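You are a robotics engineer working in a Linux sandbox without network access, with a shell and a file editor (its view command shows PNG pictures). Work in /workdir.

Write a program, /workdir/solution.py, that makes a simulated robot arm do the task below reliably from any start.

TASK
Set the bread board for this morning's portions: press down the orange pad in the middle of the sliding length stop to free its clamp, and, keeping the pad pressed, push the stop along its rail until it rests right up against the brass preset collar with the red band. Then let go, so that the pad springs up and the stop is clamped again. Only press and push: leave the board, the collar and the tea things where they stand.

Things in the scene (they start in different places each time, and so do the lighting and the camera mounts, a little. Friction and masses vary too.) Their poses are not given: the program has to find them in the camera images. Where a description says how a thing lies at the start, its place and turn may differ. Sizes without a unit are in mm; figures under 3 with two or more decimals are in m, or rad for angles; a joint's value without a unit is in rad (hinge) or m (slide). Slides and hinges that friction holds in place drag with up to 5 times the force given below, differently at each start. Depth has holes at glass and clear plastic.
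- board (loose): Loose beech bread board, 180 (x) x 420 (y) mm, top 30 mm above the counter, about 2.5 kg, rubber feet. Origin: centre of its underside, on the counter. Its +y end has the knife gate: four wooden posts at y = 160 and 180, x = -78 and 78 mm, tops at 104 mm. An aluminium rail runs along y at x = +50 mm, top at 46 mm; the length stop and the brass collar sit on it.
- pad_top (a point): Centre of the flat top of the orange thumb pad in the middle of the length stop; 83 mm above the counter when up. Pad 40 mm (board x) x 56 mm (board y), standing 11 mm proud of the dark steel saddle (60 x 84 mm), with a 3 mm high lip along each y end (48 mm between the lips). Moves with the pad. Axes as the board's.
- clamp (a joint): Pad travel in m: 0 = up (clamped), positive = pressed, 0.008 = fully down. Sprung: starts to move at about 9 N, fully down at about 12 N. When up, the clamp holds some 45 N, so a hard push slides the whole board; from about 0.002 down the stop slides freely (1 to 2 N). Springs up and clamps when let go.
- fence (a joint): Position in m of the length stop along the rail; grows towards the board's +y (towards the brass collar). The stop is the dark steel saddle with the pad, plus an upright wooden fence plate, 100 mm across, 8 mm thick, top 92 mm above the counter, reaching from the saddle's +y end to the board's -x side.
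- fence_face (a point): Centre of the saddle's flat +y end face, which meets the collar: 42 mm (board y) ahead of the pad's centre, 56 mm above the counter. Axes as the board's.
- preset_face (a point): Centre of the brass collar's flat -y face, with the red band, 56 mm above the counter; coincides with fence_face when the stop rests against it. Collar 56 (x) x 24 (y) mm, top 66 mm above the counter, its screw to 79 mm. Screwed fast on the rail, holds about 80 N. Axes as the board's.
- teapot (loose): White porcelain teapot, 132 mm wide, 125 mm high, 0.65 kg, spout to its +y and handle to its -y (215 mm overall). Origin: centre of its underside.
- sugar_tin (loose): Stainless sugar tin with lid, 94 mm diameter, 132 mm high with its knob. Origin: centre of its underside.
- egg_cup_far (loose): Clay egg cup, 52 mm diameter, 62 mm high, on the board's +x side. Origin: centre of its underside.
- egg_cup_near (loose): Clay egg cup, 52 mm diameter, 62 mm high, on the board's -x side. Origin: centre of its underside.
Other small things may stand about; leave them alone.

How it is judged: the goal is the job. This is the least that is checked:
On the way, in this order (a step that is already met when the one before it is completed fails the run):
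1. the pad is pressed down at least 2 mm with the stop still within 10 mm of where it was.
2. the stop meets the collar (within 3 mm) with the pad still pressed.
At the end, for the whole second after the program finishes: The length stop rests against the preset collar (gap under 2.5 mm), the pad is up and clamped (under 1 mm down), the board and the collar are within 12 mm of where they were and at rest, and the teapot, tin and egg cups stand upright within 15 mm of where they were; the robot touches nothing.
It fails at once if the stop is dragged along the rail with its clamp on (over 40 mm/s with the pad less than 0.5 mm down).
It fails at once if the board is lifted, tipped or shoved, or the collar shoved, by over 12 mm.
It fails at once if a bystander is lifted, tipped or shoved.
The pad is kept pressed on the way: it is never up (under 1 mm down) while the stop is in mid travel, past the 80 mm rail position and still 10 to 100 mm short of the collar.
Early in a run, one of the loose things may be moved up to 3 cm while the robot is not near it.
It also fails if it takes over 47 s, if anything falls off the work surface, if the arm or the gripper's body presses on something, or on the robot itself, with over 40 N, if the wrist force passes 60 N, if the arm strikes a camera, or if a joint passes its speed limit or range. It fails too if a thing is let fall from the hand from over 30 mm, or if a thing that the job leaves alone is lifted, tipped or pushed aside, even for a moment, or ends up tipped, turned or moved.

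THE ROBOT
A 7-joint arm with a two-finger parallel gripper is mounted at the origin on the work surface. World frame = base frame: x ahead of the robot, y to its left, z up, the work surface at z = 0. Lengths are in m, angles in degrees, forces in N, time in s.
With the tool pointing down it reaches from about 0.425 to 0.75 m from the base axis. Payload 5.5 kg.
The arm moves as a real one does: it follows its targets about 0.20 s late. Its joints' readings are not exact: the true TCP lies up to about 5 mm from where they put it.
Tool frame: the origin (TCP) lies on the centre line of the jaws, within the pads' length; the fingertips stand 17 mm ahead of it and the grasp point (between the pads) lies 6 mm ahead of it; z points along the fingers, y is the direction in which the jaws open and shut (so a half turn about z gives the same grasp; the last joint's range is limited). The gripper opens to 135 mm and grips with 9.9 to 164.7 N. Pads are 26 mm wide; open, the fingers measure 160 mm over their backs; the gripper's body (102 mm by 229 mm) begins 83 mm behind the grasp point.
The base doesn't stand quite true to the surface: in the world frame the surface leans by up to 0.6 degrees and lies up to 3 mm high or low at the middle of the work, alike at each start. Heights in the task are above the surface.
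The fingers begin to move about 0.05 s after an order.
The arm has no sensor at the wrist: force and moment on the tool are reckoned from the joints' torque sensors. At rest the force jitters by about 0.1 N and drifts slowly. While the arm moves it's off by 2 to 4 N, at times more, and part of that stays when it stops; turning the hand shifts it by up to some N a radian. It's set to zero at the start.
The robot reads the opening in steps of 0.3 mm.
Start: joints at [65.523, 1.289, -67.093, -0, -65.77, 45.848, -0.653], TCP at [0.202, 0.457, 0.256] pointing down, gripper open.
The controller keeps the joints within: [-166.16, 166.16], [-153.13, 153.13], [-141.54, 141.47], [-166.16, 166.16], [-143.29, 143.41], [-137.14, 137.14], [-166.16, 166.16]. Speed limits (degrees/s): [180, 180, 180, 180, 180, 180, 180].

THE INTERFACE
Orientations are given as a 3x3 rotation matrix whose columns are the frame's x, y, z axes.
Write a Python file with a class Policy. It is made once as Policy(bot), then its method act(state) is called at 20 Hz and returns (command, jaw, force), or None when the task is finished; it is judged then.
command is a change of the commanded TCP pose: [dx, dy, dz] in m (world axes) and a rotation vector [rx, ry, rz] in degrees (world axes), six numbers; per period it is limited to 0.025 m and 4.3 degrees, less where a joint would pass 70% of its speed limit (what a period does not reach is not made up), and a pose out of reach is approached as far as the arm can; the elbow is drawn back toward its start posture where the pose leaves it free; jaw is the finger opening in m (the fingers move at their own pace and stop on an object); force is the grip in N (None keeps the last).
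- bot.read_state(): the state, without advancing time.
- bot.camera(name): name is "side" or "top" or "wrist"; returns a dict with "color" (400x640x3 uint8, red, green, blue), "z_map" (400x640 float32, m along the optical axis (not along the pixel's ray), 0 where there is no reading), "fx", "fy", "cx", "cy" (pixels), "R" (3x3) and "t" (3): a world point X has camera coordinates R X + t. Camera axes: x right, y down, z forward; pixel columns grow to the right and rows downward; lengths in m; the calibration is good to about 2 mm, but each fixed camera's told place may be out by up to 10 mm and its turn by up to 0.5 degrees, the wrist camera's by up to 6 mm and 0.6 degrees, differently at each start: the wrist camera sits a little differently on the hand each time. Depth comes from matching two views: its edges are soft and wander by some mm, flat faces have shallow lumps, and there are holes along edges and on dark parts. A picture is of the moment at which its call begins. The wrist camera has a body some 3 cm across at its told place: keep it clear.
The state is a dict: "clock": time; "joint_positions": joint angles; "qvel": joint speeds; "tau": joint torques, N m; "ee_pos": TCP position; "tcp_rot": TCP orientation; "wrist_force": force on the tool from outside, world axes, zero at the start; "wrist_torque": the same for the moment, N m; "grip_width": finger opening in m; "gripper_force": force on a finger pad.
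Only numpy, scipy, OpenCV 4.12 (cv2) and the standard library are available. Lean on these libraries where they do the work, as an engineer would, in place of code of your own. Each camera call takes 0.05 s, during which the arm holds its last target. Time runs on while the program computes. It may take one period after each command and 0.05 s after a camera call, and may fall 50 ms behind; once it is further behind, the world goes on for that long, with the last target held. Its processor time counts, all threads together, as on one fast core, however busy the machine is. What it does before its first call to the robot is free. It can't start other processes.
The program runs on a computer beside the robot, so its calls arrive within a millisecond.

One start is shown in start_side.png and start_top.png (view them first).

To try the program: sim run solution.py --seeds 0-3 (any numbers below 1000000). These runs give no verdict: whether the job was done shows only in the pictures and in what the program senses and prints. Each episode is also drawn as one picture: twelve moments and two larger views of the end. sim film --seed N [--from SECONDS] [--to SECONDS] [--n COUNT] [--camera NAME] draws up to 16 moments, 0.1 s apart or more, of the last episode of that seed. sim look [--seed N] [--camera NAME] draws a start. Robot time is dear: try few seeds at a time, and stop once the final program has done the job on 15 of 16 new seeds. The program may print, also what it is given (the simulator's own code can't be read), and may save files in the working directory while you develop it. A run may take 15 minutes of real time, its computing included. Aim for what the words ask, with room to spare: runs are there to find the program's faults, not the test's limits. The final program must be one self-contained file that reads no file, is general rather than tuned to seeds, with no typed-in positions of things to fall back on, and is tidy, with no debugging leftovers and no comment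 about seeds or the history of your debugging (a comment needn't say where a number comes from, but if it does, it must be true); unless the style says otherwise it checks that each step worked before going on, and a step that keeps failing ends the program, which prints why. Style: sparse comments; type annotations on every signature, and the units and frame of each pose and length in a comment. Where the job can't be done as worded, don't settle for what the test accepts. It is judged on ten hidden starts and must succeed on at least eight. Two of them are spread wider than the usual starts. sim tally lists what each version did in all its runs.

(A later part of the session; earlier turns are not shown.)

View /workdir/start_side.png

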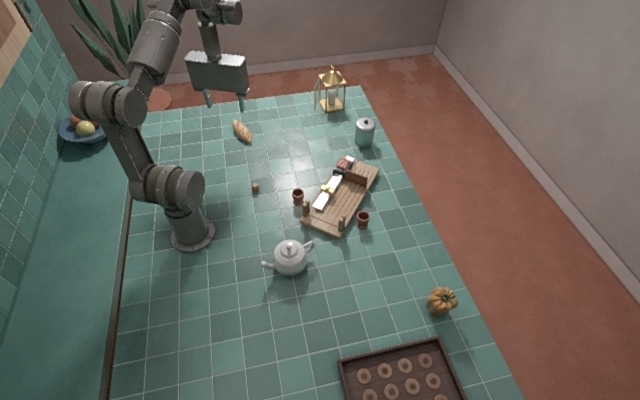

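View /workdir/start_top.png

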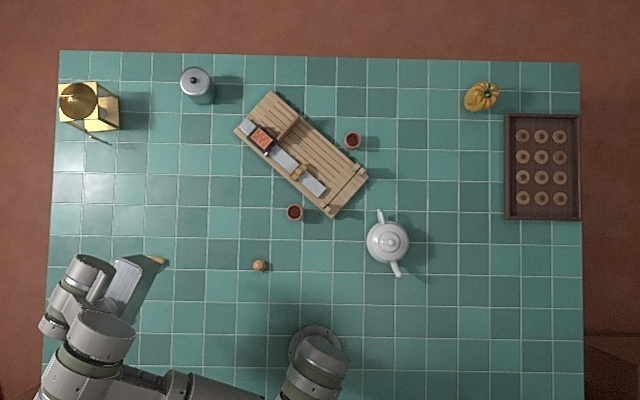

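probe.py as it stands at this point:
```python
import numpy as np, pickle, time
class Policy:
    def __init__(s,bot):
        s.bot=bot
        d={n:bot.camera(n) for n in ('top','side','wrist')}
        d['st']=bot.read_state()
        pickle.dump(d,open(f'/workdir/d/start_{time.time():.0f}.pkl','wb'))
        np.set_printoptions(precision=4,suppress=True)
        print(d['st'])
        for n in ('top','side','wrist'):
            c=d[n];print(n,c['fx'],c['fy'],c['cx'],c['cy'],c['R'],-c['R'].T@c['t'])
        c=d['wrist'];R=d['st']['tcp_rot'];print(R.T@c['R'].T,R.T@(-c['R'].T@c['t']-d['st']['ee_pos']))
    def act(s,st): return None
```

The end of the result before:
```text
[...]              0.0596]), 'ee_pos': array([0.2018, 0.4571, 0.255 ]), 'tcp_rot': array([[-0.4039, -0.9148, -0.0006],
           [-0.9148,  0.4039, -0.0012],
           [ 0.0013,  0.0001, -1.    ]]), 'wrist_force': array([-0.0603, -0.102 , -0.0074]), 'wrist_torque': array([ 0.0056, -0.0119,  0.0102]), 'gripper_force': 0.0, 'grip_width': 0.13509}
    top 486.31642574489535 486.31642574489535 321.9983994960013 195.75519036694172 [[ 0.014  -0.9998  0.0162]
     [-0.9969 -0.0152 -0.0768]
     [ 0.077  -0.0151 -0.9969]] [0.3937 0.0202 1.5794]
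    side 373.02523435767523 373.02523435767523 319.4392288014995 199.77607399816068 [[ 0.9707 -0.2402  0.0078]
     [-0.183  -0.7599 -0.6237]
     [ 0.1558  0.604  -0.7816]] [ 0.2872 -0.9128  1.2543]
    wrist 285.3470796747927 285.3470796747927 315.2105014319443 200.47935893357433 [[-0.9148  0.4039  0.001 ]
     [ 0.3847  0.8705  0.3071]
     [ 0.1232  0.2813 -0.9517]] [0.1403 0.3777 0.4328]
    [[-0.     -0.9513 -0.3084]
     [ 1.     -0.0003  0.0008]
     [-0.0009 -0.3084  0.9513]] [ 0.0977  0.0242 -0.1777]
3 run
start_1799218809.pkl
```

```bash
cd /workdir; cat > v.py <<'E'
import numpy as np,cv2,pickle,glob
def cloud(c):
    z=c['z_map'];v,u=np.indices(z.shape)
    P=np.stack([(u-c['cx'])/c['fx']*z,(v-c['cy'])/c['fy']*z,z],-1)
    W=(P-c['t'])@c['R'];W[z==0]=np.nan;return W
def hm(c,lo=-.01,hi=.12):
    h=cloud(c)[...,2];im=cv2.applyColorMap(np.clip(np.nan_to_num((h-lo)/(hi-lo))*255,0,255).astype('u1'),cv2.COLORMAP_TURBO);im[np.isnan(h)]=0;return im
if __name__=='__main__':
    d=pickle.load(open(glob.glob('d/start*')[0],'rb'))
    c=d['top'];s=np.s_[100:300,180:420]
    cv2.imwrite('m.png',np.vstack([cv2.resize(np.hstack([c['color'][...,::-1][s],hm(c)[s]]),None,fx=3,fy=3,interpolation=0),cv2.resize(np.hstack([d['wrist']['color'][...,::-1],hm(d['wrist'],0,.35)]),(1440,450))]))
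E
python3 v.py
```

View /workdir/m.png

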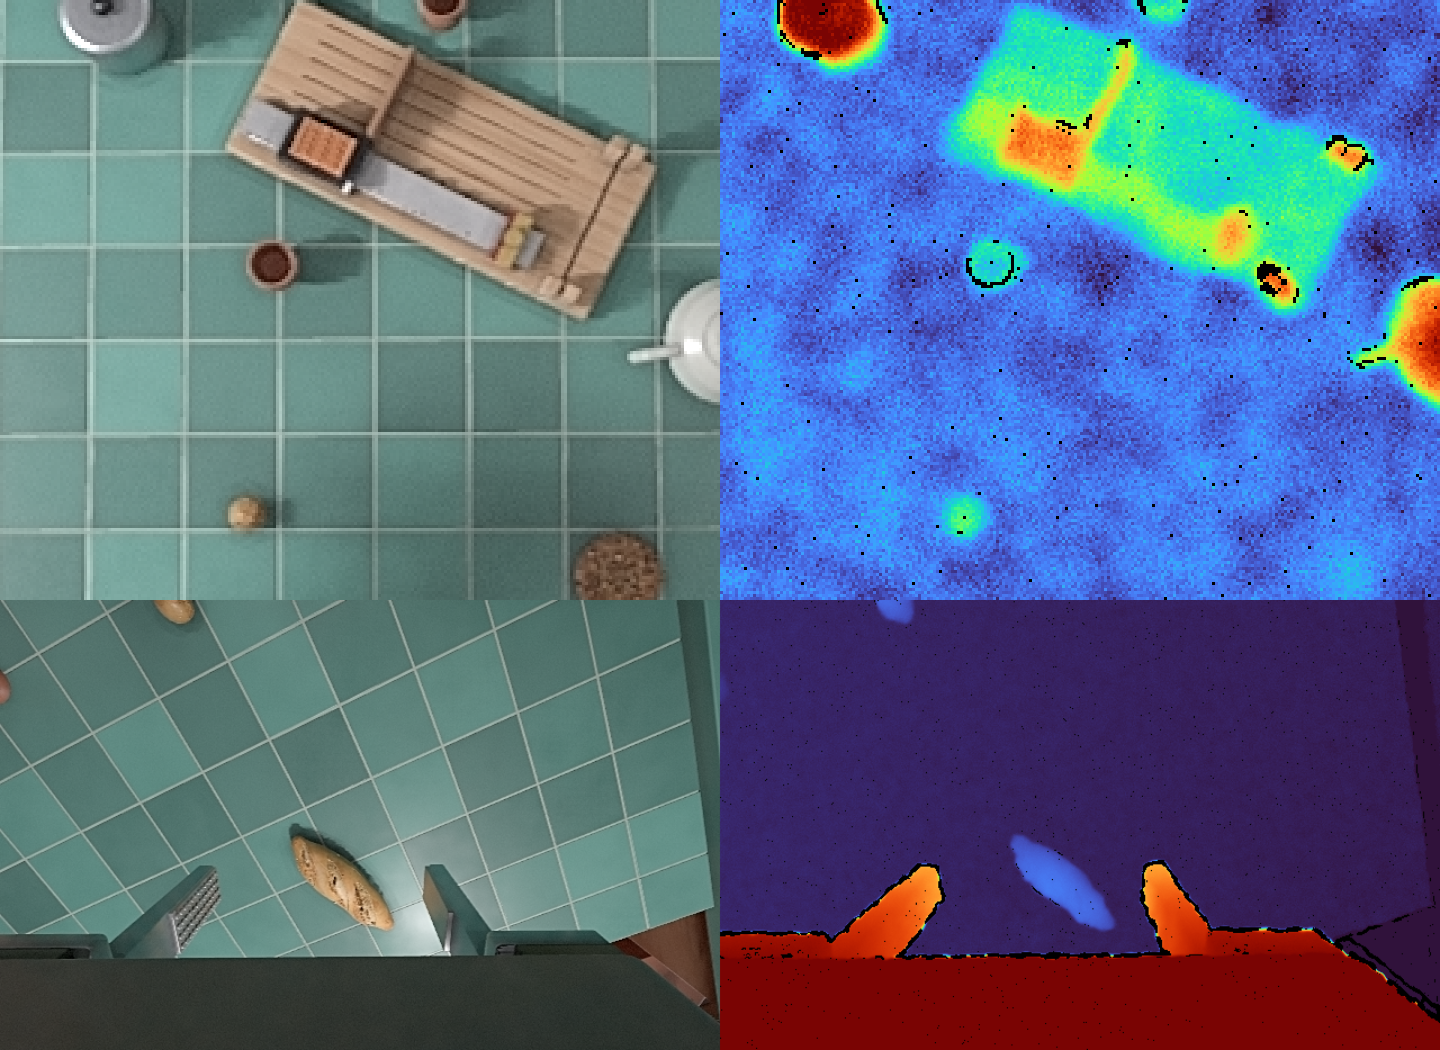

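```bash
cd /workdir; rm d/*; cat > probe.py <<'E'
import numpy as np, pickle, cv2
from scipy.spatial.transform import Rotation as Rot
def cloud(c):
    z=c['z_map'];v,u=np.indices(z.shape)
    P=np.stack([(u-c['cx'])/c['fx']*z,(v-c['cy'])/c['fy']*z,z],-1)
    W=(P-c['t'])@c['R'];W[z==0]=np.nan;return W
def coarse(c):
    W=cloud(c);rgb=c['color'].astype(np.float32);z=W[...,2]
    area=(W[...,0]>.25)&(W[...,0]<.95)&(abs(W[...,1])<.6)
    h=z-np.median(z[area])
    m=(area&(h>.016)&(h<.115)).astype('u1')
    m=cv2.morphologyEx(m,cv2.MORPH_CLOSE,np.ones((3,3)));m=cv2.morphologyEx(m,cv2.MORPH_OPEN,np.ones((9,9)))
    n,l,s,_=cv2.connectedComponentsWithStats(m)
    k=1+np.argmax(s[1:,4]);b=(l==k)&np.isfinite(z)
    ctr,sz,a=cv2.minAreaRect(W[b][:,:2].astype('f4'));a=np.radians(a)+(np.pi/2 if sz[1]>sz[0] else 0)
    u=np.array([np.cos(a),np.sin(a)])
    hsv=cv2.cvtColor(c['color'],cv2.COLOR_RGB2HSV)
    o=b&(h>.06)&(hsv[...,0]<14)&(hsv[...,1]>120)
    p=np.median(W[o],0)
    if (p[:2]-ctr)@np.array([u[1],-u[0]])<0:u=-u
    print(ctr,sz,u,p,o.sum())
    return p,np.array([*u,0])
class Policy:
    def __init__(s,bot):
        s.bot=bot;s.g=s.run();s.d={}
    def act(s,st):
        s.st=st
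        return next(s.g,None)
    def move(s,p,R,T):
        n=int(T*20);k=np.linspace(0,1,n+1);k=np.diff(k*k*(3-2*k))
        d=np.r_[p-s.p,Rot.from_matrix(R@s.R.T).as_rotvec(degrees=True)]
        for f in k: yield d*f,0.,40.
        s.p,s.R=p,R
        for i in range(10): yield np.zeros(6),0.,40.
        print(s.st['clock'],(s.st['ee_pos']-p)*1e3,Rot.from_matrix(R@s.st['tcp_rot'].T).as_rotvec(degrees=True),s.st['wrist_force'],s.st['joint_positions'])
    def run(s):
        np.set_printoptions(precision=3,suppress=True)
        s.p,s.R=s.st['ee_pos'].copy(),s.st['tcp_rot'].copy()
        s.d['top']=s.bot.camera('top');p,u=coarse(s.d['top'])
        y=u*np.sign(u[1]);z=np.array([0,0,-1.]);R=np.c_[np.cross(y,z),y,z]
        yield from s.move(np.r_[(p+.08*u)[:2],.23],R,3)
        s.d['w0']=s.bot.camera('wrist');s.d['s0']=s.st
        yield from s.move(np.r_[p[:2],.14],R,1.5)
        s.d['w1']=s.bot.camera('wrist');s.d['s1']=s.st
        pickle.dump(s.d,open(f'/workdir/d/p_{p[0]*1e3:.0f}_{p[1]*1e3:.0f}.pkl','wb'))
E
sim run probe.py --seeds 0-3; python3 -c "
from v import *
r=[]
for f in sorted(glob.glob('d/p_*')):
    d=pickle.load(open(f,'rb'));r.append(np.hstack([d['w0']['color'][...,::-1],d['w1']['color'][...,::-1],hm(d['w1'],0.02,.16)]))
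cv2.imwrite('m.png',np.vstack(r))"
```

View /workdir/m.png

```text
seed 0: ran (6.95 s)
  peaks (forces smoothed over 0.04 s; joint_speed as a share of its limit): {'wrist_N': 1.05, 'joint_speed': 0.2}
  printed:
    (0.6501871943473816, -0.020505011081695557) (0.42924749851226807, 0.20270560681819916) [-0.423 -0.906] [0.648 0.097 0.085] 244
    3.55 [0.051 0.862 0.553] [-0.006  0.065 -0.042] [ 1.555 -5.209 -0.252] [  1.833  19.259 -51.983   0.005 -56.039  52.654  26.822]
    5.6 [ 0.195 -0.135  0.622] [0.069 0.071 0.012] [ 3.494 -6.748 -0.864] [  8.062  25.587 -54.987  -0.08  -52.023  47.342  33.091]
seed 1: ran (6.95 s)
  peaks (forces smoothed over 0.04 s; joint_speed as a share of its limit): {'wrist_N': 1.14, 'joint_speed': 0.19}
  printed:
    (0.5875331163406372, -0.0017644613981246948) (0.1983034461736679, 0.4393823444843292) [ 0.044 -0.999] [0.525 0.124 0.075] 133
    3.55 [0.075 0.552 0.555] [-0.01   0.076 -0.023] [-3.275  2.368 -0.163] [  4.17    5.478 -66.132   0.004 -63.202  45.112   1.643]
    5.6 [0.176 0.385 0.664] [-0.022  0.077  0.006] [-4.319  0.642  1.222] [ 12.679   6.673 -75.494   0.005 -61.015  36.737  10.181]
seed 2: ran (6.95 s)
  peaks (forces smoothed over 0.04 s; joint_speed as a share of its limit): {'wrist_N': 1.22, 'joint_speed': 0.19}
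  printed:
    (0.4966261088848114, 0.09526421129703522) (0.44311484694480896, 0.2044440656900406) [0.279 0.96 ] [ 0.502 -0.036  0.088] 229
    3.55 [0.067 0.766 0.542] [-0.009  0.069 -0.033] [-0.01  -2.577  0.977] [  3.881   4.833 -66.752   0.004 -63.523  44.821  20.036]
    5.6 [ 0.032 -0.088  0.656] [0.078 0.056 0.004] [-3.101 -0.703  0.939] [ -4.71    0.984 -81.022  -0.073 -63.545  34.386  11.47 ]
seed 3: ran (6.95 s)
  peaks (forces smoothed over 0.04 s; joint_speed as a share of its limit): {'wrist_N': 1.2, 'joint_speed': 0.23}
  printed:
    (0.6085470914840698, -0.005653306841850281) (0.41885024309158325, 0.18999731540679932) [0.067 0.998] [ 0.646 -0.157  0.088] 183
    3.55 [0.049 0.56  0.584] [ 0.007  0.086 -0.04 ] [-0.925 -2.758 -1.78 ] [ -7.226  26.327 -44.146   0.004 -51.89   57.551  -3.452]
    5.6 [0.478 0.299 0.806] [ 0.025  0.116 -0.005] [ 1.429 -2.222 -1.97 ] [-14.139  27.049 -53.317   0.004 -50.973  48.543 -10.331]
seed 0 drawn, picture: /workdir/pics/film_7_0.png
seed 1 drawn, picture: /workdir/pics/film_7_1.png
seed 2 drawn, picture: /workdir/pics/film_7_2.png
seed 3 drawn, picture: /workdir/pics/film_7_3.png
4 run
```

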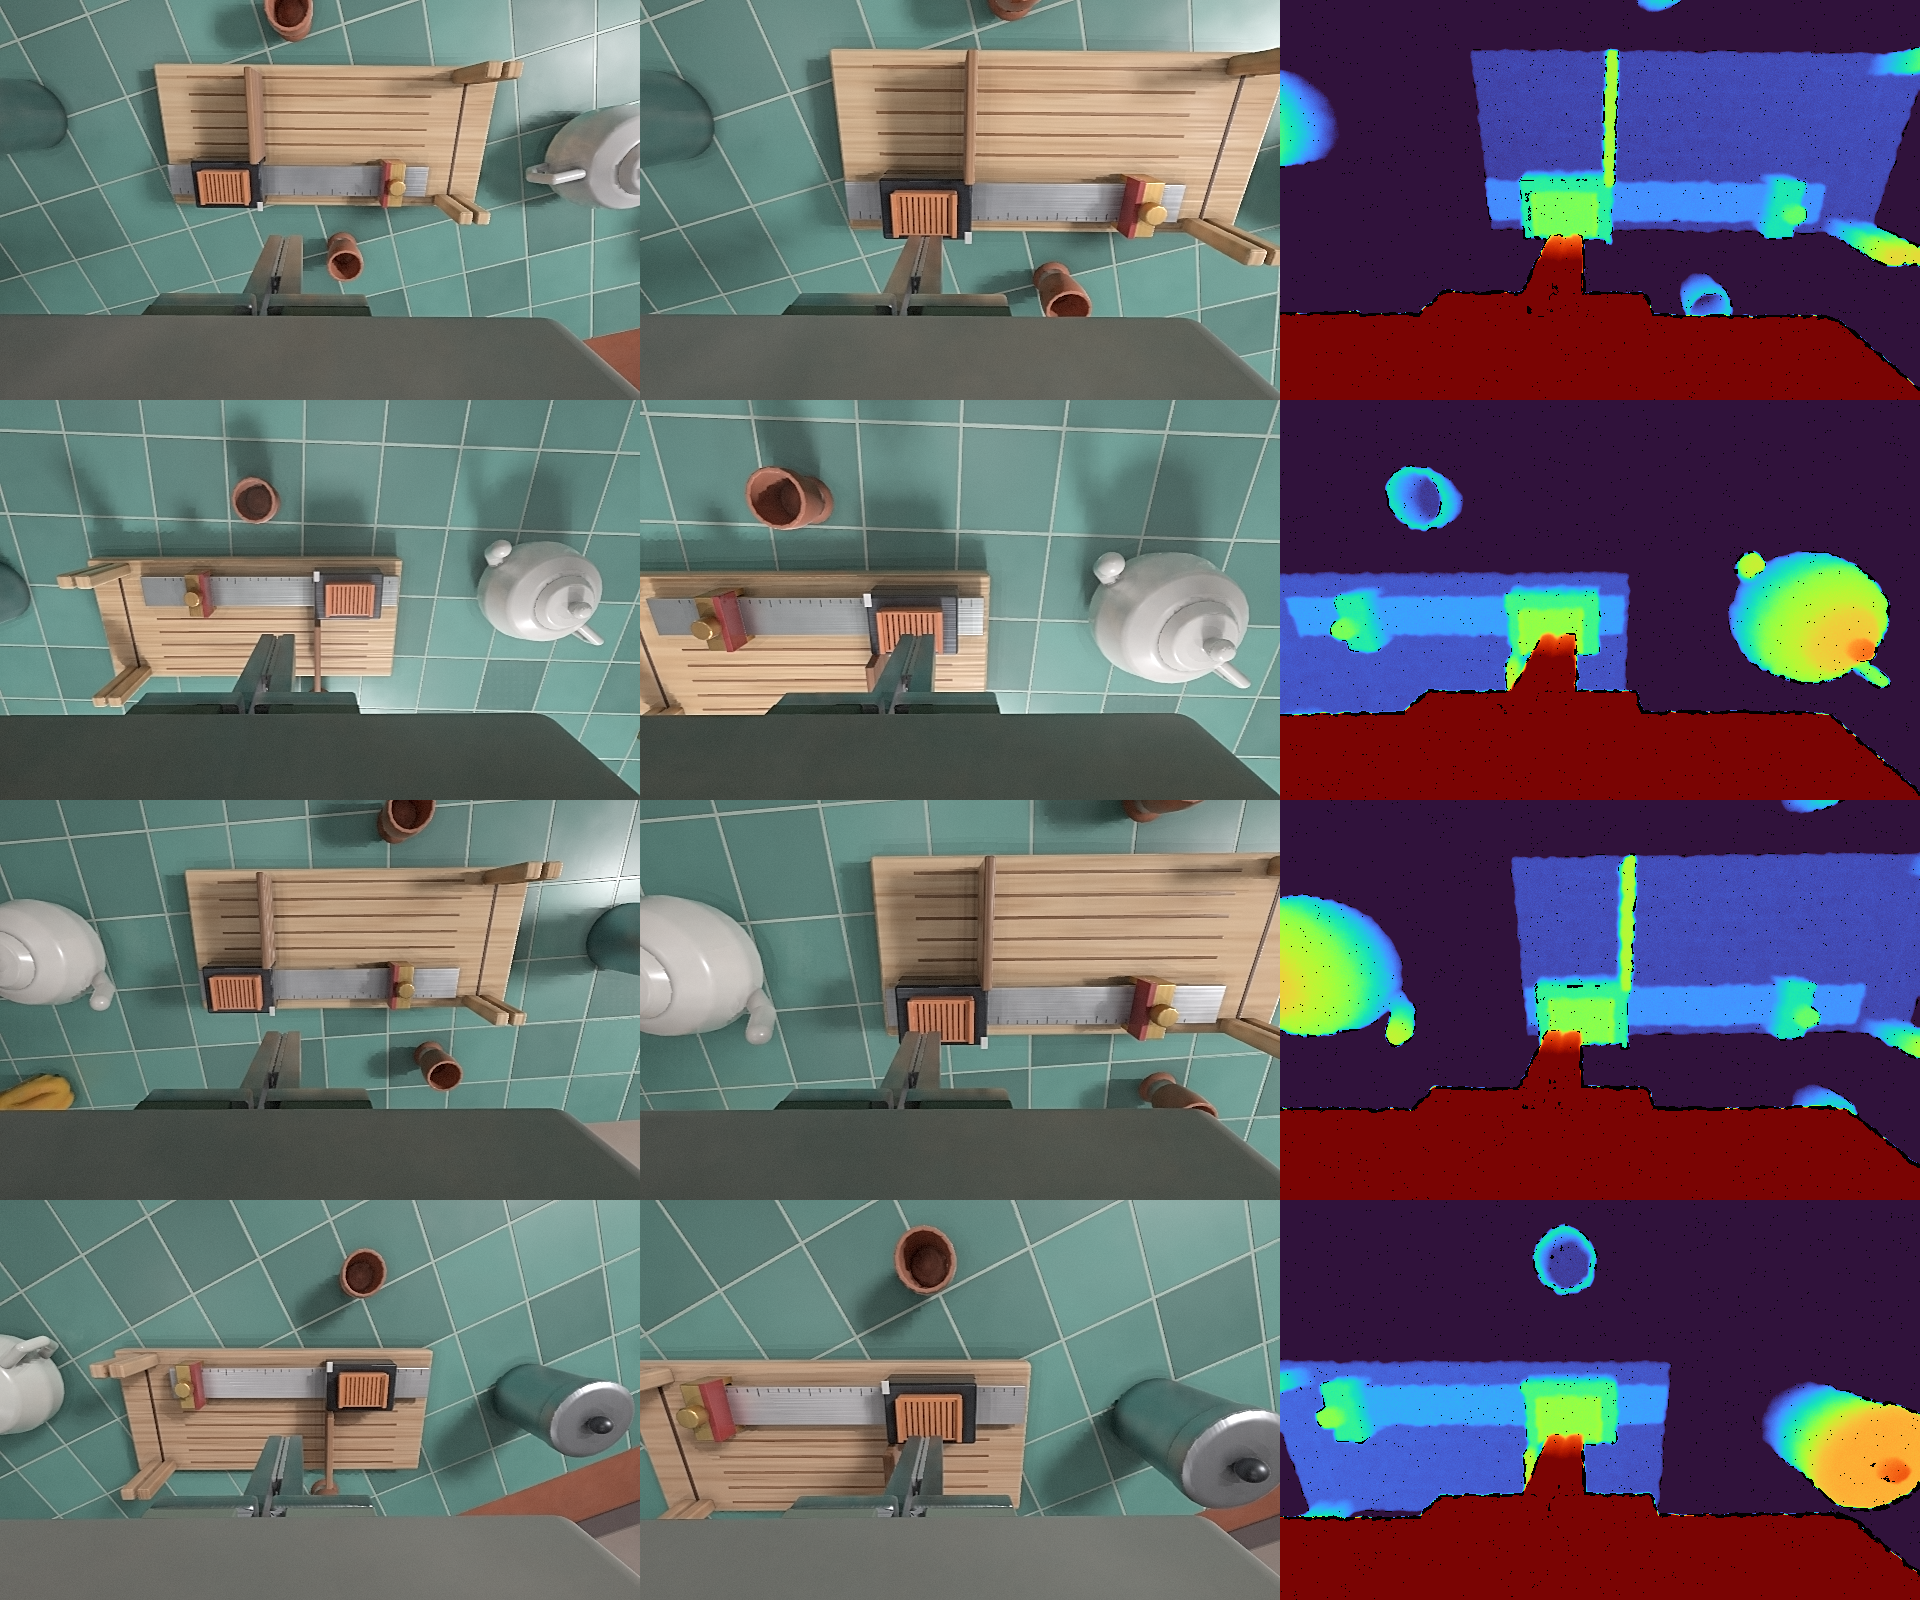

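```bash
cd /workdir; cat > a.py <<'E'
from v import *
np.set_printoptions(precision=1,suppress=True,linewidth=200)
r=[]
for f in sorted(glob.glob('d/p_*')):
    d=pickle.load(open(f,'rb'));print(f)
    for k in '01':
        c=d['w'+k];st=d['s'+k];W=cloud(c);T=(W-st['ee_pos'])@st['tcp_rot']*1e3
        m=(abs(T[...,0])<30)&(abs(T[...,1])<35)&(T[...,2]<30)
        for lo,hi in((-30,-20),(-20,-10),(-10,0),(0,8),(8,14),(14,30)):
            q=T[m&(T[...,2]>lo)&(T[...,2]<=hi)]
            if len(q)>5:print(k,lo,len(q),'x',np.percentile(q[:,0],[5,50,95]),'y',np.percentile(q[:,1],[2,50,98]),'z',np.percentile(q[:,2],[50,98]))
    c=d['w0'];hsv=cv2.cvtColor(c['color'],cv2.COLOR_RGB2HSV);s=np.s_[130:270,170:440]
    r.append(cv2.resize(np.hstack([c['color'][...,::-1][s],hm(c,.02,.1)[s],cv2.applyColorMap(hsv[...,1][s],cv2.COLORMAP_TURBO)]),None,fx=2.4,fy=2.4,interpolation=0))
    z=cloud(c)[...,2]
    print('hist',[(i*2,n) for i,n in enumerate(np.histogram(z[np.isfinite(z)]*1e3,np.arange(0,100,2))[0].tolist()) if n>250])
cv2.imwrite('m.png',np.vstack(r))
E
python3 a.py
```

View /workdir/m.png

```text
d/p_502_-36.pkl
0 -30 383 x [4.  7.7 8.5] y [-13.3   2.4  15.2] z [-25.5 -20.3]
0 -20 325 x [0.1 7.4 8.3] y [-15.4   3.3  15.5] z [-15.3 -10.4]
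0 -10 259 x [-1.1  7.4  8.2] y [-15.3   1.2  14.8] z [-5.2 -0.1]
0 0 201 x [-1.5  7.4  8.2] y [-13.8   1.7  14. ] z [3.9 7.8]
0 8 94 x [1.1 7.4 8.4] y [-12.6   1.2  14. ] z [10.3 13.5]
0 14 65 x [-17.7   2.5   6.6] y [-21.    1.1  13.8] z [18.7 28.3]
1 -30 402 x [5.5 7.6 8.4] y [-13.    1.8  15.3] z [-25.4 -20.2]
1 -20 324 x [5.2 7.4 8.3] y [-11.2   2.7  15.4] z [-14.8 -10.3]
1 -10 270 x [0.5 7.4 8.2] y [-11.3   2.3  15.4] z [-5.2 -0.3]
1 0 190 x [4.5 7.2 8.2] y [-11.1   2.7  14.4] z [3.6 7.7]
1 8 98 x [4.2 7.3 7.9] y [-13.8   4.3  14.1] z [10.3 13.7]
1 14 85 x [-10.7   4.    7. ] y [-18.8   0.4  14.3] z [18.7 29.5]
hist [(0, 36467), (2, 12782), (4, 1112), (6, 598), (8, 458), (10, 458), (12, 403), (14, 369), (16, 377), (18, 308), (20, 383), (22, 657), (24, 910), (26, 1749), (28, 15628), (30, 14047), (32, 1131), (34, 583), (36, 600), (38, 621), (40, 603), (42, 1108), (44, 3325), (46, 1050), (48, 491), (50, 494), (52, 549), (54, 637), (56, 587), (58, 606), (60, 520), (62, 528), (64, 706), (66, 765), (68, 714), (70, 1099), (72, 641), (74, 554), (76, 562), (78, 708), (80, 931), (82, 1573), (84, 778), (86, 665), (88, 660), (90, 798), (92, 534), (94, 403), (96, 300)]
d/p_525_124.pkl
0 -30 402 x [ 4.2 10.  11.2] y [-17.7  -3.3  10.8] z [-25.4 -20.3]
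0 -20 318 x [-1.2 10.  11. ] y [-19.3  -1.5  10.3] z [-15.4 -10.2]
0 -10 258 x [ 5.8  9.8 11.1] y [-21.7  -2.3   9.2] z [-5.2 -0.2]
0 0 179 x [ 1.8 10.1 11.1] y [-17.7  -2.8   8.9] z [3.6 7.7]
0 8 57 x [-14.3   8.9  10.6] y [-27.   -3.5   9. ] z [10.  13.8]
0 14 60 x [-23.8   4.    8.1] y [-22.   -0.    8.6] z [20.2 29.4]
1 -30 413 x [ 3.3  9.9 10.9] y [-18.   -2.9  11.1] z [-25.1 -20.3]
1 -20 321 x [-2.1  9.9 10.9] y [-21.1  -1.8  10.7] z [-15.1 -10.2]
1 -10 281 x [-3.1  9.6 10.7] y [-23.2  -2.   10. ] z [-4.9 -0.2]
1 0 173 x [ 0.5  9.9 10.7] y [-17.6  -3.2   9.5] z [3.8 7.8]
1 8 81 x [-15.4   8.7  10.3] y [-27.4  -1.6   9.4] z [10.2 13.8]
1 14 83 x [-17.2   3.9   8.3] y [-32.3  -5.4   9. ] z [20.5 28.7]
hist [(0, 5881), (2, 58853), (4, 72038), (6, 6630), (8, 591), (10, 513), (12, 450), (14, 375), (16, 360), (18, 304), (20, 282), (22, 329), (24, 336), (26, 678), (28, 697), (30, 2605), (32, 14084), (34, 3359), (36, 637), (38, 509), (40, 455), (42, 461), (44, 452), (46, 825), (48, 3140), (50, 901), (52, 338), (54, 363), (56, 382), (58, 467), (60, 468), (62, 505), (64, 442), (66, 403), (68, 659), (70, 628), (72, 505), (74, 990), (76, 576), (78, 423), (80, 437), (82, 590), (84, 762), (86, 1561), (88, 857), (90, 707), (92, 750), (94, 790), (96, 633)]
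d/p_646_-157.pkl
0 -30 383 x [ 9.5 11.8 12.7] y [-12.6   0.4  14.2] z [-24.9 -20.4]
0 -20 300 x [ 6.8 11.9 13. ] y [-14.3   3.2  13.7] z [-15.5 -10.2]
0 -10 273 x [ 5.7 12.1 13.2] y [-15.3   1.1  13.4] z [-5.5 -0.3]
0 0 174 x [-0.4 12.4 13.3] y [-17.4   0.7  13.2] z [3.4 7.5]
0 8 51 x [-6.4 11.5 12.9] y [-19.4  -1.1  12.8] z [ 9.8 13.6]
0 14 50 x [-17.6   7.8  10.9] y [-19.8  -3.   12.5] z [18.  29.4]
1 -30 382 x [ 8.6 11.9 12.6] y [-15.    0.8  14.2] z [-25.5 -20.2]
1 -20 310 x [ 7.6 11.9 12.7] y [-16.6   1.4  14.1] z [-15.3 -10.2]
1 -10 263 x [ 8.9 12.  12.8] y [-13.7   0.6  13. ] z [-5.  -0.2]
1 0 188 x [ 7.5 12.1 12.9] y [-11.9   0.9  13.1] z [3.9 7.8]
1 8 78 x [ 3.2 11.7 12.7] y [-15.8  -0.4  12.9] z [10.6 13.7]
1 14 70 x [-3.5  7.6 10.2] y [-18.3   0.4  13.1] z [21.1 29.8]
hist [(0, 60295), (2, 31491), (4, 2460), (6, 740), (8, 625), (10, 528), (12, 454), (14, 450), (16, 447), (18, 422), (20, 418), (22, 453), (24, 764), (26, 830), (28, 3843), (30, 22008), (32, 6281), (34, 781), (36, 636), (38, 661), (40, 637), (42, 658), (44, 1540), (46, 3525), (48, 773), (50, 589), (52, 610), (54, 643), (56, 679), (58, 687), (60, 652), (62, 628), (64, 602), (66, 835), (68, 652), (70, 591), (72, 1054), (74, 708), (76, 513), (78, 534), (80, 598), (82, 662), (84, 1514), (86, 934), (88, 725), (90, 711), (92, 923), (94, 808), (96, 367)]
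d/p_648_97.pkl
0 -30 361 x [ 7.8  9.5 10.2] y [-10.9   3.2  15.7] z [-25.3 -20.2]
0 -20 302 x [ 7.6  9.5 10.5] y [-10.7   2.5  14.4] z [-15.3 -10.4]
0 -10 269 x [ 5.   9.5 10.5] y [-14.2   2.2  14.3] z [-5.  -0.3]
0 0 156 x [ 6.5  9.8 10.5] y [-10.4   2.6  14.2] z [3.8 7.6]
0 8 51 x [-2.8  8.3  9.9] y [-11.    5.2  14.1] z [10.3 13.9]
0 14 47 x [-13.7   4.    7.6] y [-12.5   3.7  14.2] z [19.5 28.1]
1 -30 370 x [ 5.8  9.3 10.3] y [-12.7   2.5  15.7] z [-25.1 -20.3]
1 -20 301 x [ 7.1  9.1 10.2] y [-12.1   3.   14.6] z [-15.4 -10.3]
1 -10 282 x [ 7.7  9.3 10.3] y [-10.4   1.7  14.3] z [-5.2 -0.1]
1 0 181 x [ 3.7  9.8 10.7] y [-16.3   1.8  14.5] z [3.7 7.8]
1 8 65 x [-3.7  8.8 10.1] y [-21.8   0.9  14.6] z [10.4 13.6]
1 14 82 x [-5.8  4.1  8.4] y [-14.9   3.8  14.8] z [19.2 29.6]
hist [(0, 22324), (2, 27029), (4, 24219), (6, 33181), (8, 18884), (10, 1833), (12, 427), (14, 399), (16, 400), (18, 364), (20, 274), (22, 299), (24, 357), (26, 559), (28, 785), (30, 1906), (32, 6573), (34, 9126), (36, 3735), (38, 675), (40, 558), (42, 565), (44, 611), (46, 792), (48, 2054), (50, 2567), (52, 624), (54, 410), (56, 418), (58, 489), (60, 511), (62, 540), (64, 454), (66, 431), (68, 484), (70, 697), (72, 809), (74, 1032), (76, 781), (78, 495), (80, 454), (82, 535), (84, 682), (86, 1552), (88, 796), (90, 545), (92, 490), (94, 485)]
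```

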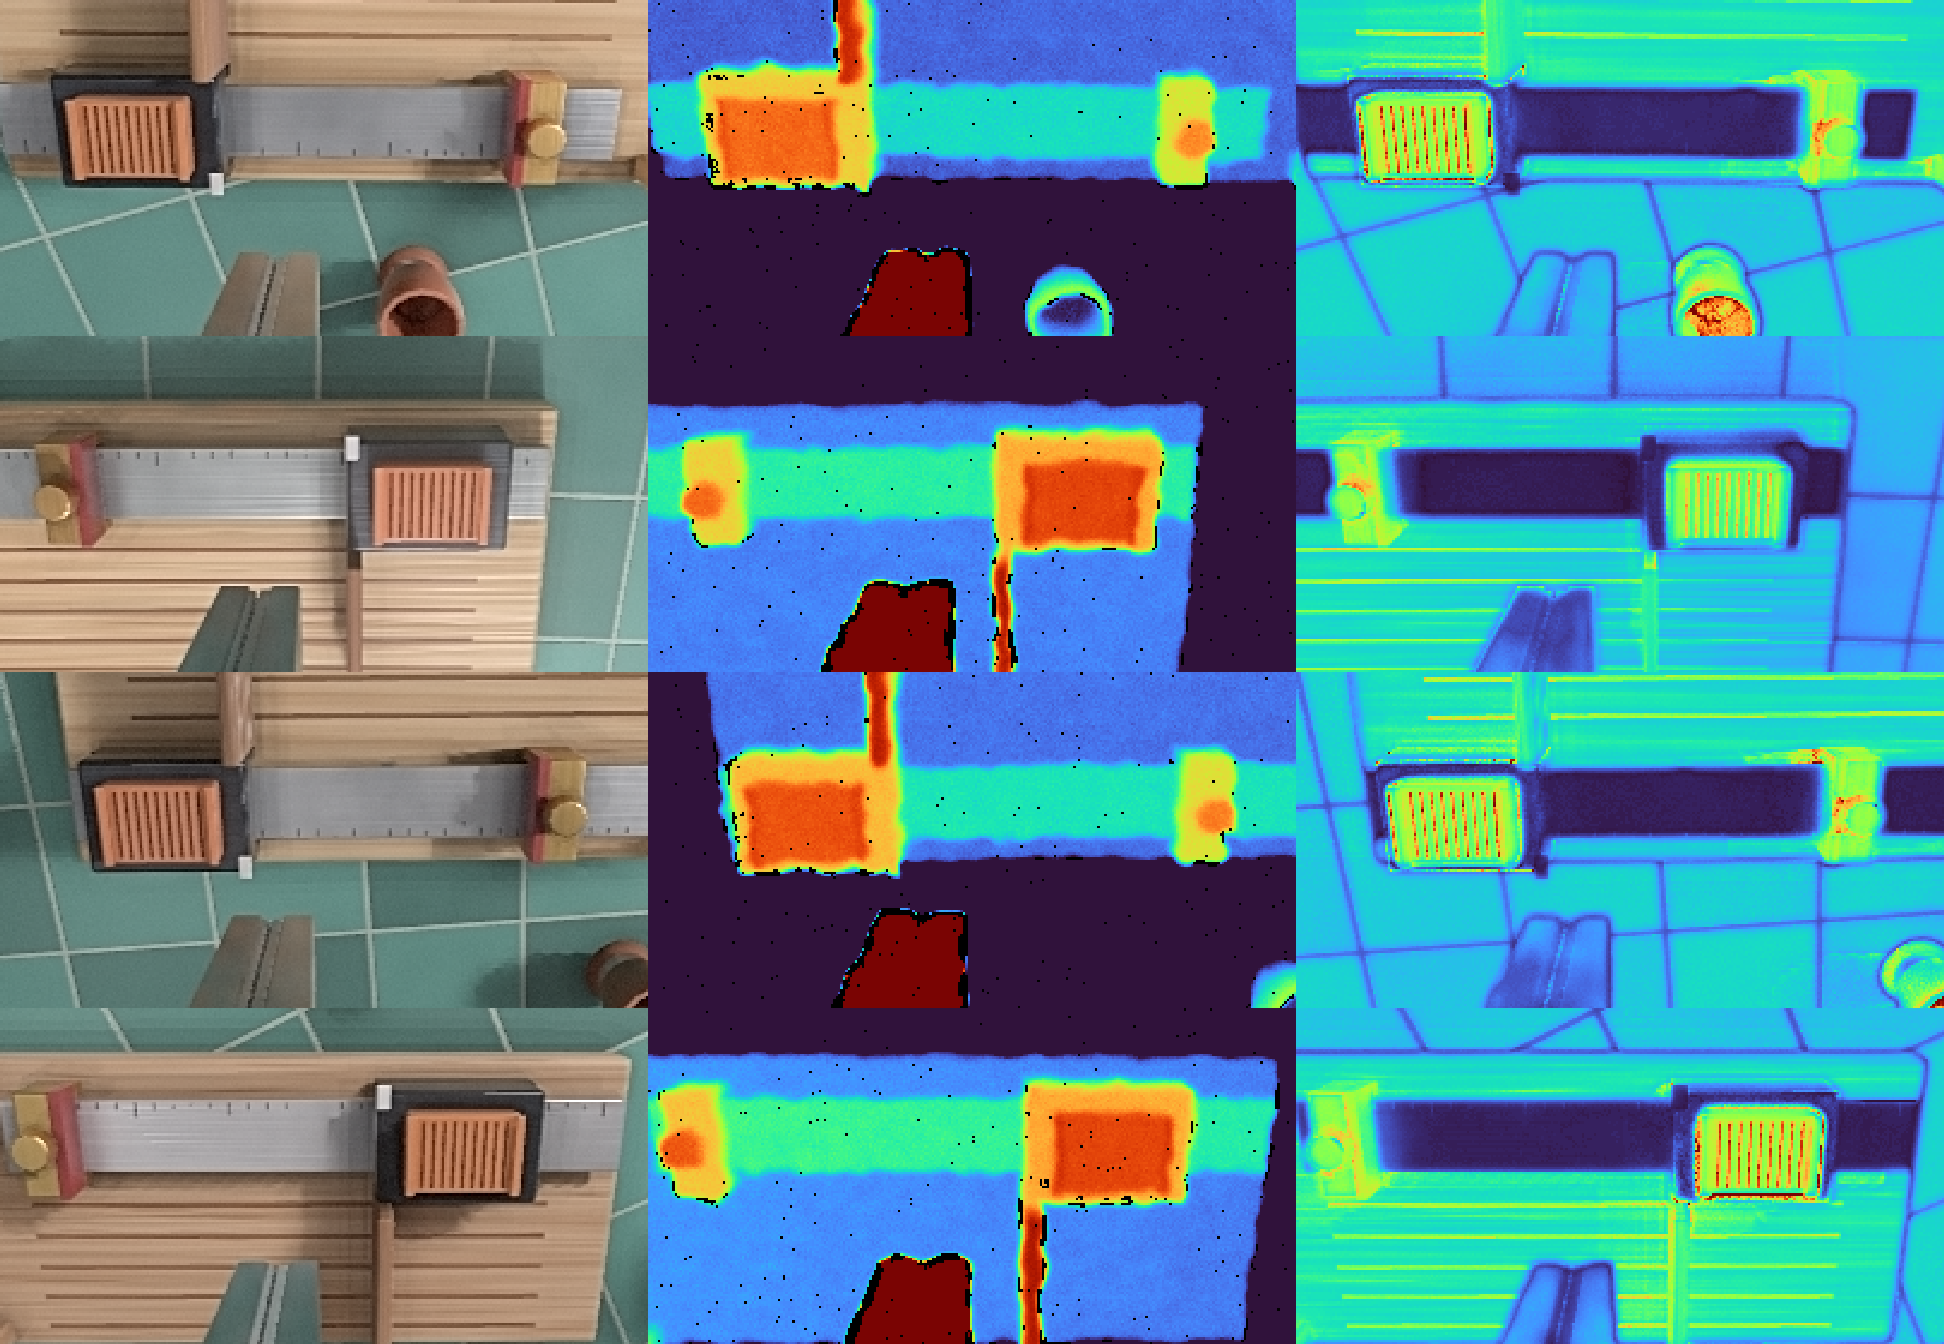

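```bash
cd /workdir; cat > head.py <<'E'
"""Press the length stop's pad with the shut fingers, slide the stop to the collar and let go."""
from collections import deque
from dataclasses import dataclass
from typing import Any, Generator, Optional

import cv2
import numpy as np
from scipy.spatial.transform import Rotation

Array = np.ndarray
Command = tuple[Array, float, float]
Steps = Generator[Command, None, Any]

UP = np.array([0.0, 0.0, 1.0])

# Lengths in m, along the board's axes.
BOARD_WIDTH, BOARD_LENGTH, BOARD_THICKNESS = 0.180, 0.420, 0.030
RAIL_X = 0.050
PAD_WIDTH, PAD_LENGTH, PAD_TRAVEL = 0.040, 0.056, 0.008
PAD_TO_FACE = 0.042
# Heights in m above the board's top.
PAD_TOP, SADDLE_TOP, COLLAR_TOP = 0.053, 0.042, 0.036


class Failure(Exception):
    """A step did not work."""


@dataclass
class Stop:
    pad: Array    # centre of the pad's top; m, world frame
    along: Array  # the board's +y, level; unit vector, world frame
    gap: float    # from the saddle's face to the collar's; m along the rail
    depth: float  # how far the pad is down; m


def unit(v: Array) -> Array:
    return v / np.linalg.norm(v)


def point_cloud(view: dict) -> Array:
    """Each pixel's point (m, world frame), NaN where there is no depth."""
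    z = np.where(view["z_map"] > 0, view["z_map"], np.nan)
    v, u = np.indices(z.shape, dtype=np.float32)
    local = np.dstack([(u - view["cx"]) / view["fx"] * z, (v - view["cy"]) / view["fy"] * z, z])
    return (local - view["t"].astype(np.float32)) @ view["R"].astype(np.float32)


def blobs(mask: Array, close: int, trim: int, least: int) -> list[Array]:
    """The mask's regions of at least `least` pixels, largest first, after closing and opening."""
    image = cv2.morphologyEx(mask.astype(np.uint8), cv2.MORPH_CLOSE, np.ones((close, close)))
    image = cv2.morphologyEx(image, cv2.MORPH_OPEN, np.ones((trim, trim)))
    _, labels, stats, _ = cv2.connectedComponentsWithStats(image)
    areas = stats[1:, cv2.CC_STAT_AREA]
    return [labels == k + 1 for k in np.argsort(-areas) if areas[k] >= least]


def rectangle(points: Array) -> tuple[Array, Array, float, float]:
    """Centre (m, world xy), long axis (world), width and length (m) around points (m, world)."""
    centre, (a, b), angle = cv2.minAreaRect(np.ascontiguousarray(points[:, :2], np.float32))
    turn = np.radians(angle + (90 if b > a else 0))
    return np.array(centre), np.array([np.cos(turn), np.sin(turn), 0.0]), min(a, b), max(a, b)


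def fit_plane(points: Array, bands: tuple[float, ...]) -> Array:
    """(a, b, c) of z = ax + by + c through the bulk of the points; points and bands in m, world."""
    if len(points) < 200:
        raise Failure("too few depth readings to fit a surface")
    rows = np.c_[points[:, :2], np.ones(len(points))]
    plane = np.array([0.0, 0.0, np.median(points[:, 2])])
    for band in bands:
        near = np.abs(rows @ plane - points[:, 2]) < band
        plane = np.linalg.lstsq(rows[near], points[near, 2], rcond=None)[0]
    return plane


def height_above(points: Array, plane: Array) -> Array:
    """Height (m) of points (m, world frame) over a plane from fit_plane."""
    return points[..., 2] - points[..., :2] @ plane[:2] - plane[2]


def hue_saturation(view: dict) -> tuple[Array, Array]:
    """Hue in degrees either side of red, and saturation from 0 to 1."""
    hsv = cv2.cvtColor(view["color"].astype(np.float32) / 255, cv2.COLOR_RGB2HSV)
    return (hsv[..., 0] + 180) % 360 - 180, hsv[..., 1]


def find_board(view: dict) -> tuple[Array, Array]:
    """From the top camera: the rough pad centre (m, world frame) and the board's +y (world)."""
    points = point_cloud(view)
    x, y, z = np.moveaxis(points, -1, 0)
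    counter = (x > 0.2) & (x < 0.95) & (np.abs(y) < 0.6) & (np.abs(z) < 0.2)
    height = height_above(points, fit_plane(points[counter][::5], (0.02, 0.012, 0.01)))
    hue, saturation = hue_saturation(view)
    tiles = np.abs(hue) > 90
    raised = counter & (height > 0.012) & (height < 0.11) & ~(tiles & (saturation > 0.2))
    for blob in blobs(raised, 3, 11, 2000):
        blob &= counter
        centre, along, width, length = rectangle(points[blob])
        if abs(width - BOARD_WIDTH) > 0.05 or abs(length - BOARD_LENGTH) > 0.06:
            continue
        orange = blob & (height > 0.06) & (np.abs(hue - 15) < 15) & (saturation > 0.3)
        for patch in blobs(orange, 3, 7, 80):
            pad = np.nanmedian(points[patch], axis=0)
            side = (pad[:2] - centre) @ np.cross(along, UP)[:2]
            ahead = np.sign(side) * (pad[:2] - centre) @ along[:2]
            if abs(abs(side) - RAIL_X) < 0.022 and ahead < 0.1:
                return pad, along * np.sign(side)
    raise Failure("the top camera shows no board with an orange pad")


def on_level(view: dict, mask: Array, plane: Array, height: float) -> Array:
    """Where the masked pixels' rays meet the level `height` (m) over the plane; m, world frame."""
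    v, u = np.nonzero(mask)
    rays = np.c_[(u - view["cx"]) / view["fx"], (v - view["cy"]) / view["fy"], np.ones(len(u))]
    rays = rays @ view["R"]
    eye = -view["R"].T @ view["t"]
    reach = (height - height_above(eye, plane)) / (rays[:, 2] - rays[:, :2] @ plane[:2])
    return eye + rays * reach[:, None]


def find_stop(view: dict, pad: Array, along: Array) -> Stop:
    """Measure the stop in a wrist view, given a rough pad centre (m) and board +y, world frame."""
    points = point_cloud(view)
    hue, saturation = hue_saturation(view)
    x, y = (points - pad) @ np.cross(along, UP), (points - pad) @ along
    nearby = (x > -0.17) & (x < 0.07) & (np.abs(y) < 0.36)
    wood = nearby & (np.abs(hue - 28) < 18) & (np.abs(points[..., 2] - BOARD_THICKNESS) < 0.015)
    plane = fit_plane(points[wood][::3], (0.006, 0.003, 0.002))
    height = height_above(points, plane)

    orange = (np.hypot(x, y) < 0.09) & (np.abs(hue - 15) < 17) & (saturation > 0.3)
    for patch in blobs(orange & (np.abs(height - PAD_TOP) < 0.006), 5, 11, 400):
        pad_height = float(np.nanmedian(height[patch]))
        top = on_level(view, patch, plane, pad_height)
        centre, _, width, length = rectangle(top)
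        if abs(width - PAD_WIDTH) < 0.008 and abs(length - PAD_LENGTH) < 0.008:
            pad = np.array([*centre, top[:, 2].mean()])
            break
    else:
        raise Failure("the wrist camera shows no pad")

    x, y = (points - pad) @ np.cross(along, UP), (points - pad) @ along
    ahead = (np.abs(x) < 0.035 + 0.1 * y) & (y > PAD_TO_FACE - 0.008) & (y < 0.36)
    red = ahead & (np.abs(hue + 5) < 14) & (saturation > 0.33) & (np.abs(height - COLLAR_TOP) < 0.005)
    bands = blobs(red, 3, 1, 30)
    if not bands:
        raise Failure("the wrist camera shows no red band on the rail")
    band = points[bands[0] & red]

    boards = blobs((np.abs(hue - 28) < 22) & (np.abs(height) < 0.004), 5, 5, 500)
    _, axis, _, _ = rectangle(on_level(view, np.any(boards, axis=0), plane, 0.0))
    print('dbg', np.round([width*1e3, length*1e3, np.degrees(np.arctan2(*axis[1::-1]))%180, np.degrees(np.arctan2(*(band.mean(0)-pad)[1::-1]))%180, len(band)],1), np.round(np.percentile((band-pad)@along,[5,50,95])*1e3,1), np.round(np.percentile((band-pad)@np.cross(axis,UP),[2,50,98])*1e3,1))
    along = axis * np.sign(axis @ along)
    gap = np.percentile((band - pad) @ along, 5) - PAD_TO_FACE
    return Stop(pad, along, float(gap), PAD_TOP - pad_height)
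E
cat > b.py <<'E'
from head import *
import pickle,glob,time
np.set_printoptions(precision=4,suppress=True,linewidth=200)
for f in sorted(glob.glob('d/p_*')):
    d=pickle.load(open(f,'rb'));t=time.time();p,u=find_board(d['top']);print(f,p,u,time.time()-t)
    for k in '01':
        t=time.time()
        try:print(find_stop(d['w'+k],p,u),time.time()-t)
        except Failure as e:print(e)
E
python3 b.py
```

```text
d/p_502_-36.pkl [ 0.4994 -0.0388  0.0879] [0.2806 0.9598 0.    ] 0.027230024337768555
dbg [ 39.3  60.5  73.3  74.  164. ] [193.7 195.6 197.7] [-25.5  -4.3  23.3]
Stop(pad=array([ 0.4933, -0.0371,  0.0825]), along=array([0.2878, 0.9577, 0.    ]), gap=0.15169009133495281, depth=-0.0008071071800732701) 0.03911161422729492
dbg [ 41.4  58.9  73.1  73.1 479. ] [192.6 194.3 197.3] [-26.2  -0.6  26.9]
Stop(pad=array([ 0.4927, -0.0361,  0.0833]), along=array([0.2909, 0.9568, 0.    ]), gap=0.15065679407468147, depth=-0.0008258336819926687) 0.03640460968017578
d/p_525_124.pkl [0.5253 0.1268 0.0732] [ 0.0462 -0.9989 -0.    ] 0.018532514572143555
dbg [ 39.6  57.5  92.5  92.8 206. ] [175.7 177.9 180.6] [-23.   -0.2  27.6]
Stop(pad=array([0.5285, 0.1092, 0.087 ]), along=array([ 0.0436, -0.9991, -0.    ]), gap=0.13375025676148727, depth=-0.0005612870631803504) 0.030779600143432617
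dbg [ 40.3  57.3  92.7  92.6 576. ] [174.3 176.5 180.4] [-24.7  -1.8  27.2]
Stop(pad=array([0.5301, 0.1086, 0.0872]), along=array([ 0.0468, -0.9989, -0.    ]), gap=0.1322820188246818, depth=-0.0007044037949495707) 0.03092646598815918
d/p_646_-157.pkl [ 0.6453 -0.1567  0.087 ] [0.0736 0.9973 0.    ] 0.018926143646240234
dbg [ 41.8  60.4  86.7  86.9 159. ] [190.9 192.4 194.5] [-24.8  -1.8  25.8]
Stop(pad=array([ 0.6435, -0.1468,  0.0852]), along=array([0.0577, 0.9983, 0.    ]), gap=0.1490752455710041, depth=-0.0009808139956898956) 0.030190706253051758
dbg [ 40.7  58.   86.8  86.8 469. ] [188.3 190.1 193.3] [-24.9  -1.1  27.1]
Stop(pad=array([ 0.643 , -0.1443,  0.0855]), along=array([0.0554, 0.9985, 0.    ]), gap=0.14632581214630427, depth=-0.001150784683145431) 0.033987998962402344
d/p_648_97.pkl [0.6479 0.0979 0.0846] [-0.4062 -0.9138 -0.    ] 0.015816211700439453
dbg [ 41.4  58.2  65.   64.9 260. ] [199.2 201.4 204.7] [-26.2  -0.8  26.2]
Stop(pad=array([0.6433, 0.1012, 0.087 ]), along=array([-0.4234, -0.9059, -0.    ]), gap=0.15711801778993448, depth=-0.000492015204236973) 0.02723217010498047
dbg [ 41.6  58.8  64.8  65.4 629. ] [198.3 200.2 204.3] [-24.7   2.   29.1]
Stop(pad=array([0.6425, 0.1015, 0.0877]), along=array([-0.4251, -0.9051, -0.    ]), gap=0.1562706582893455, depth=-0.0006800745164091265) 0.03328347206115723
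```

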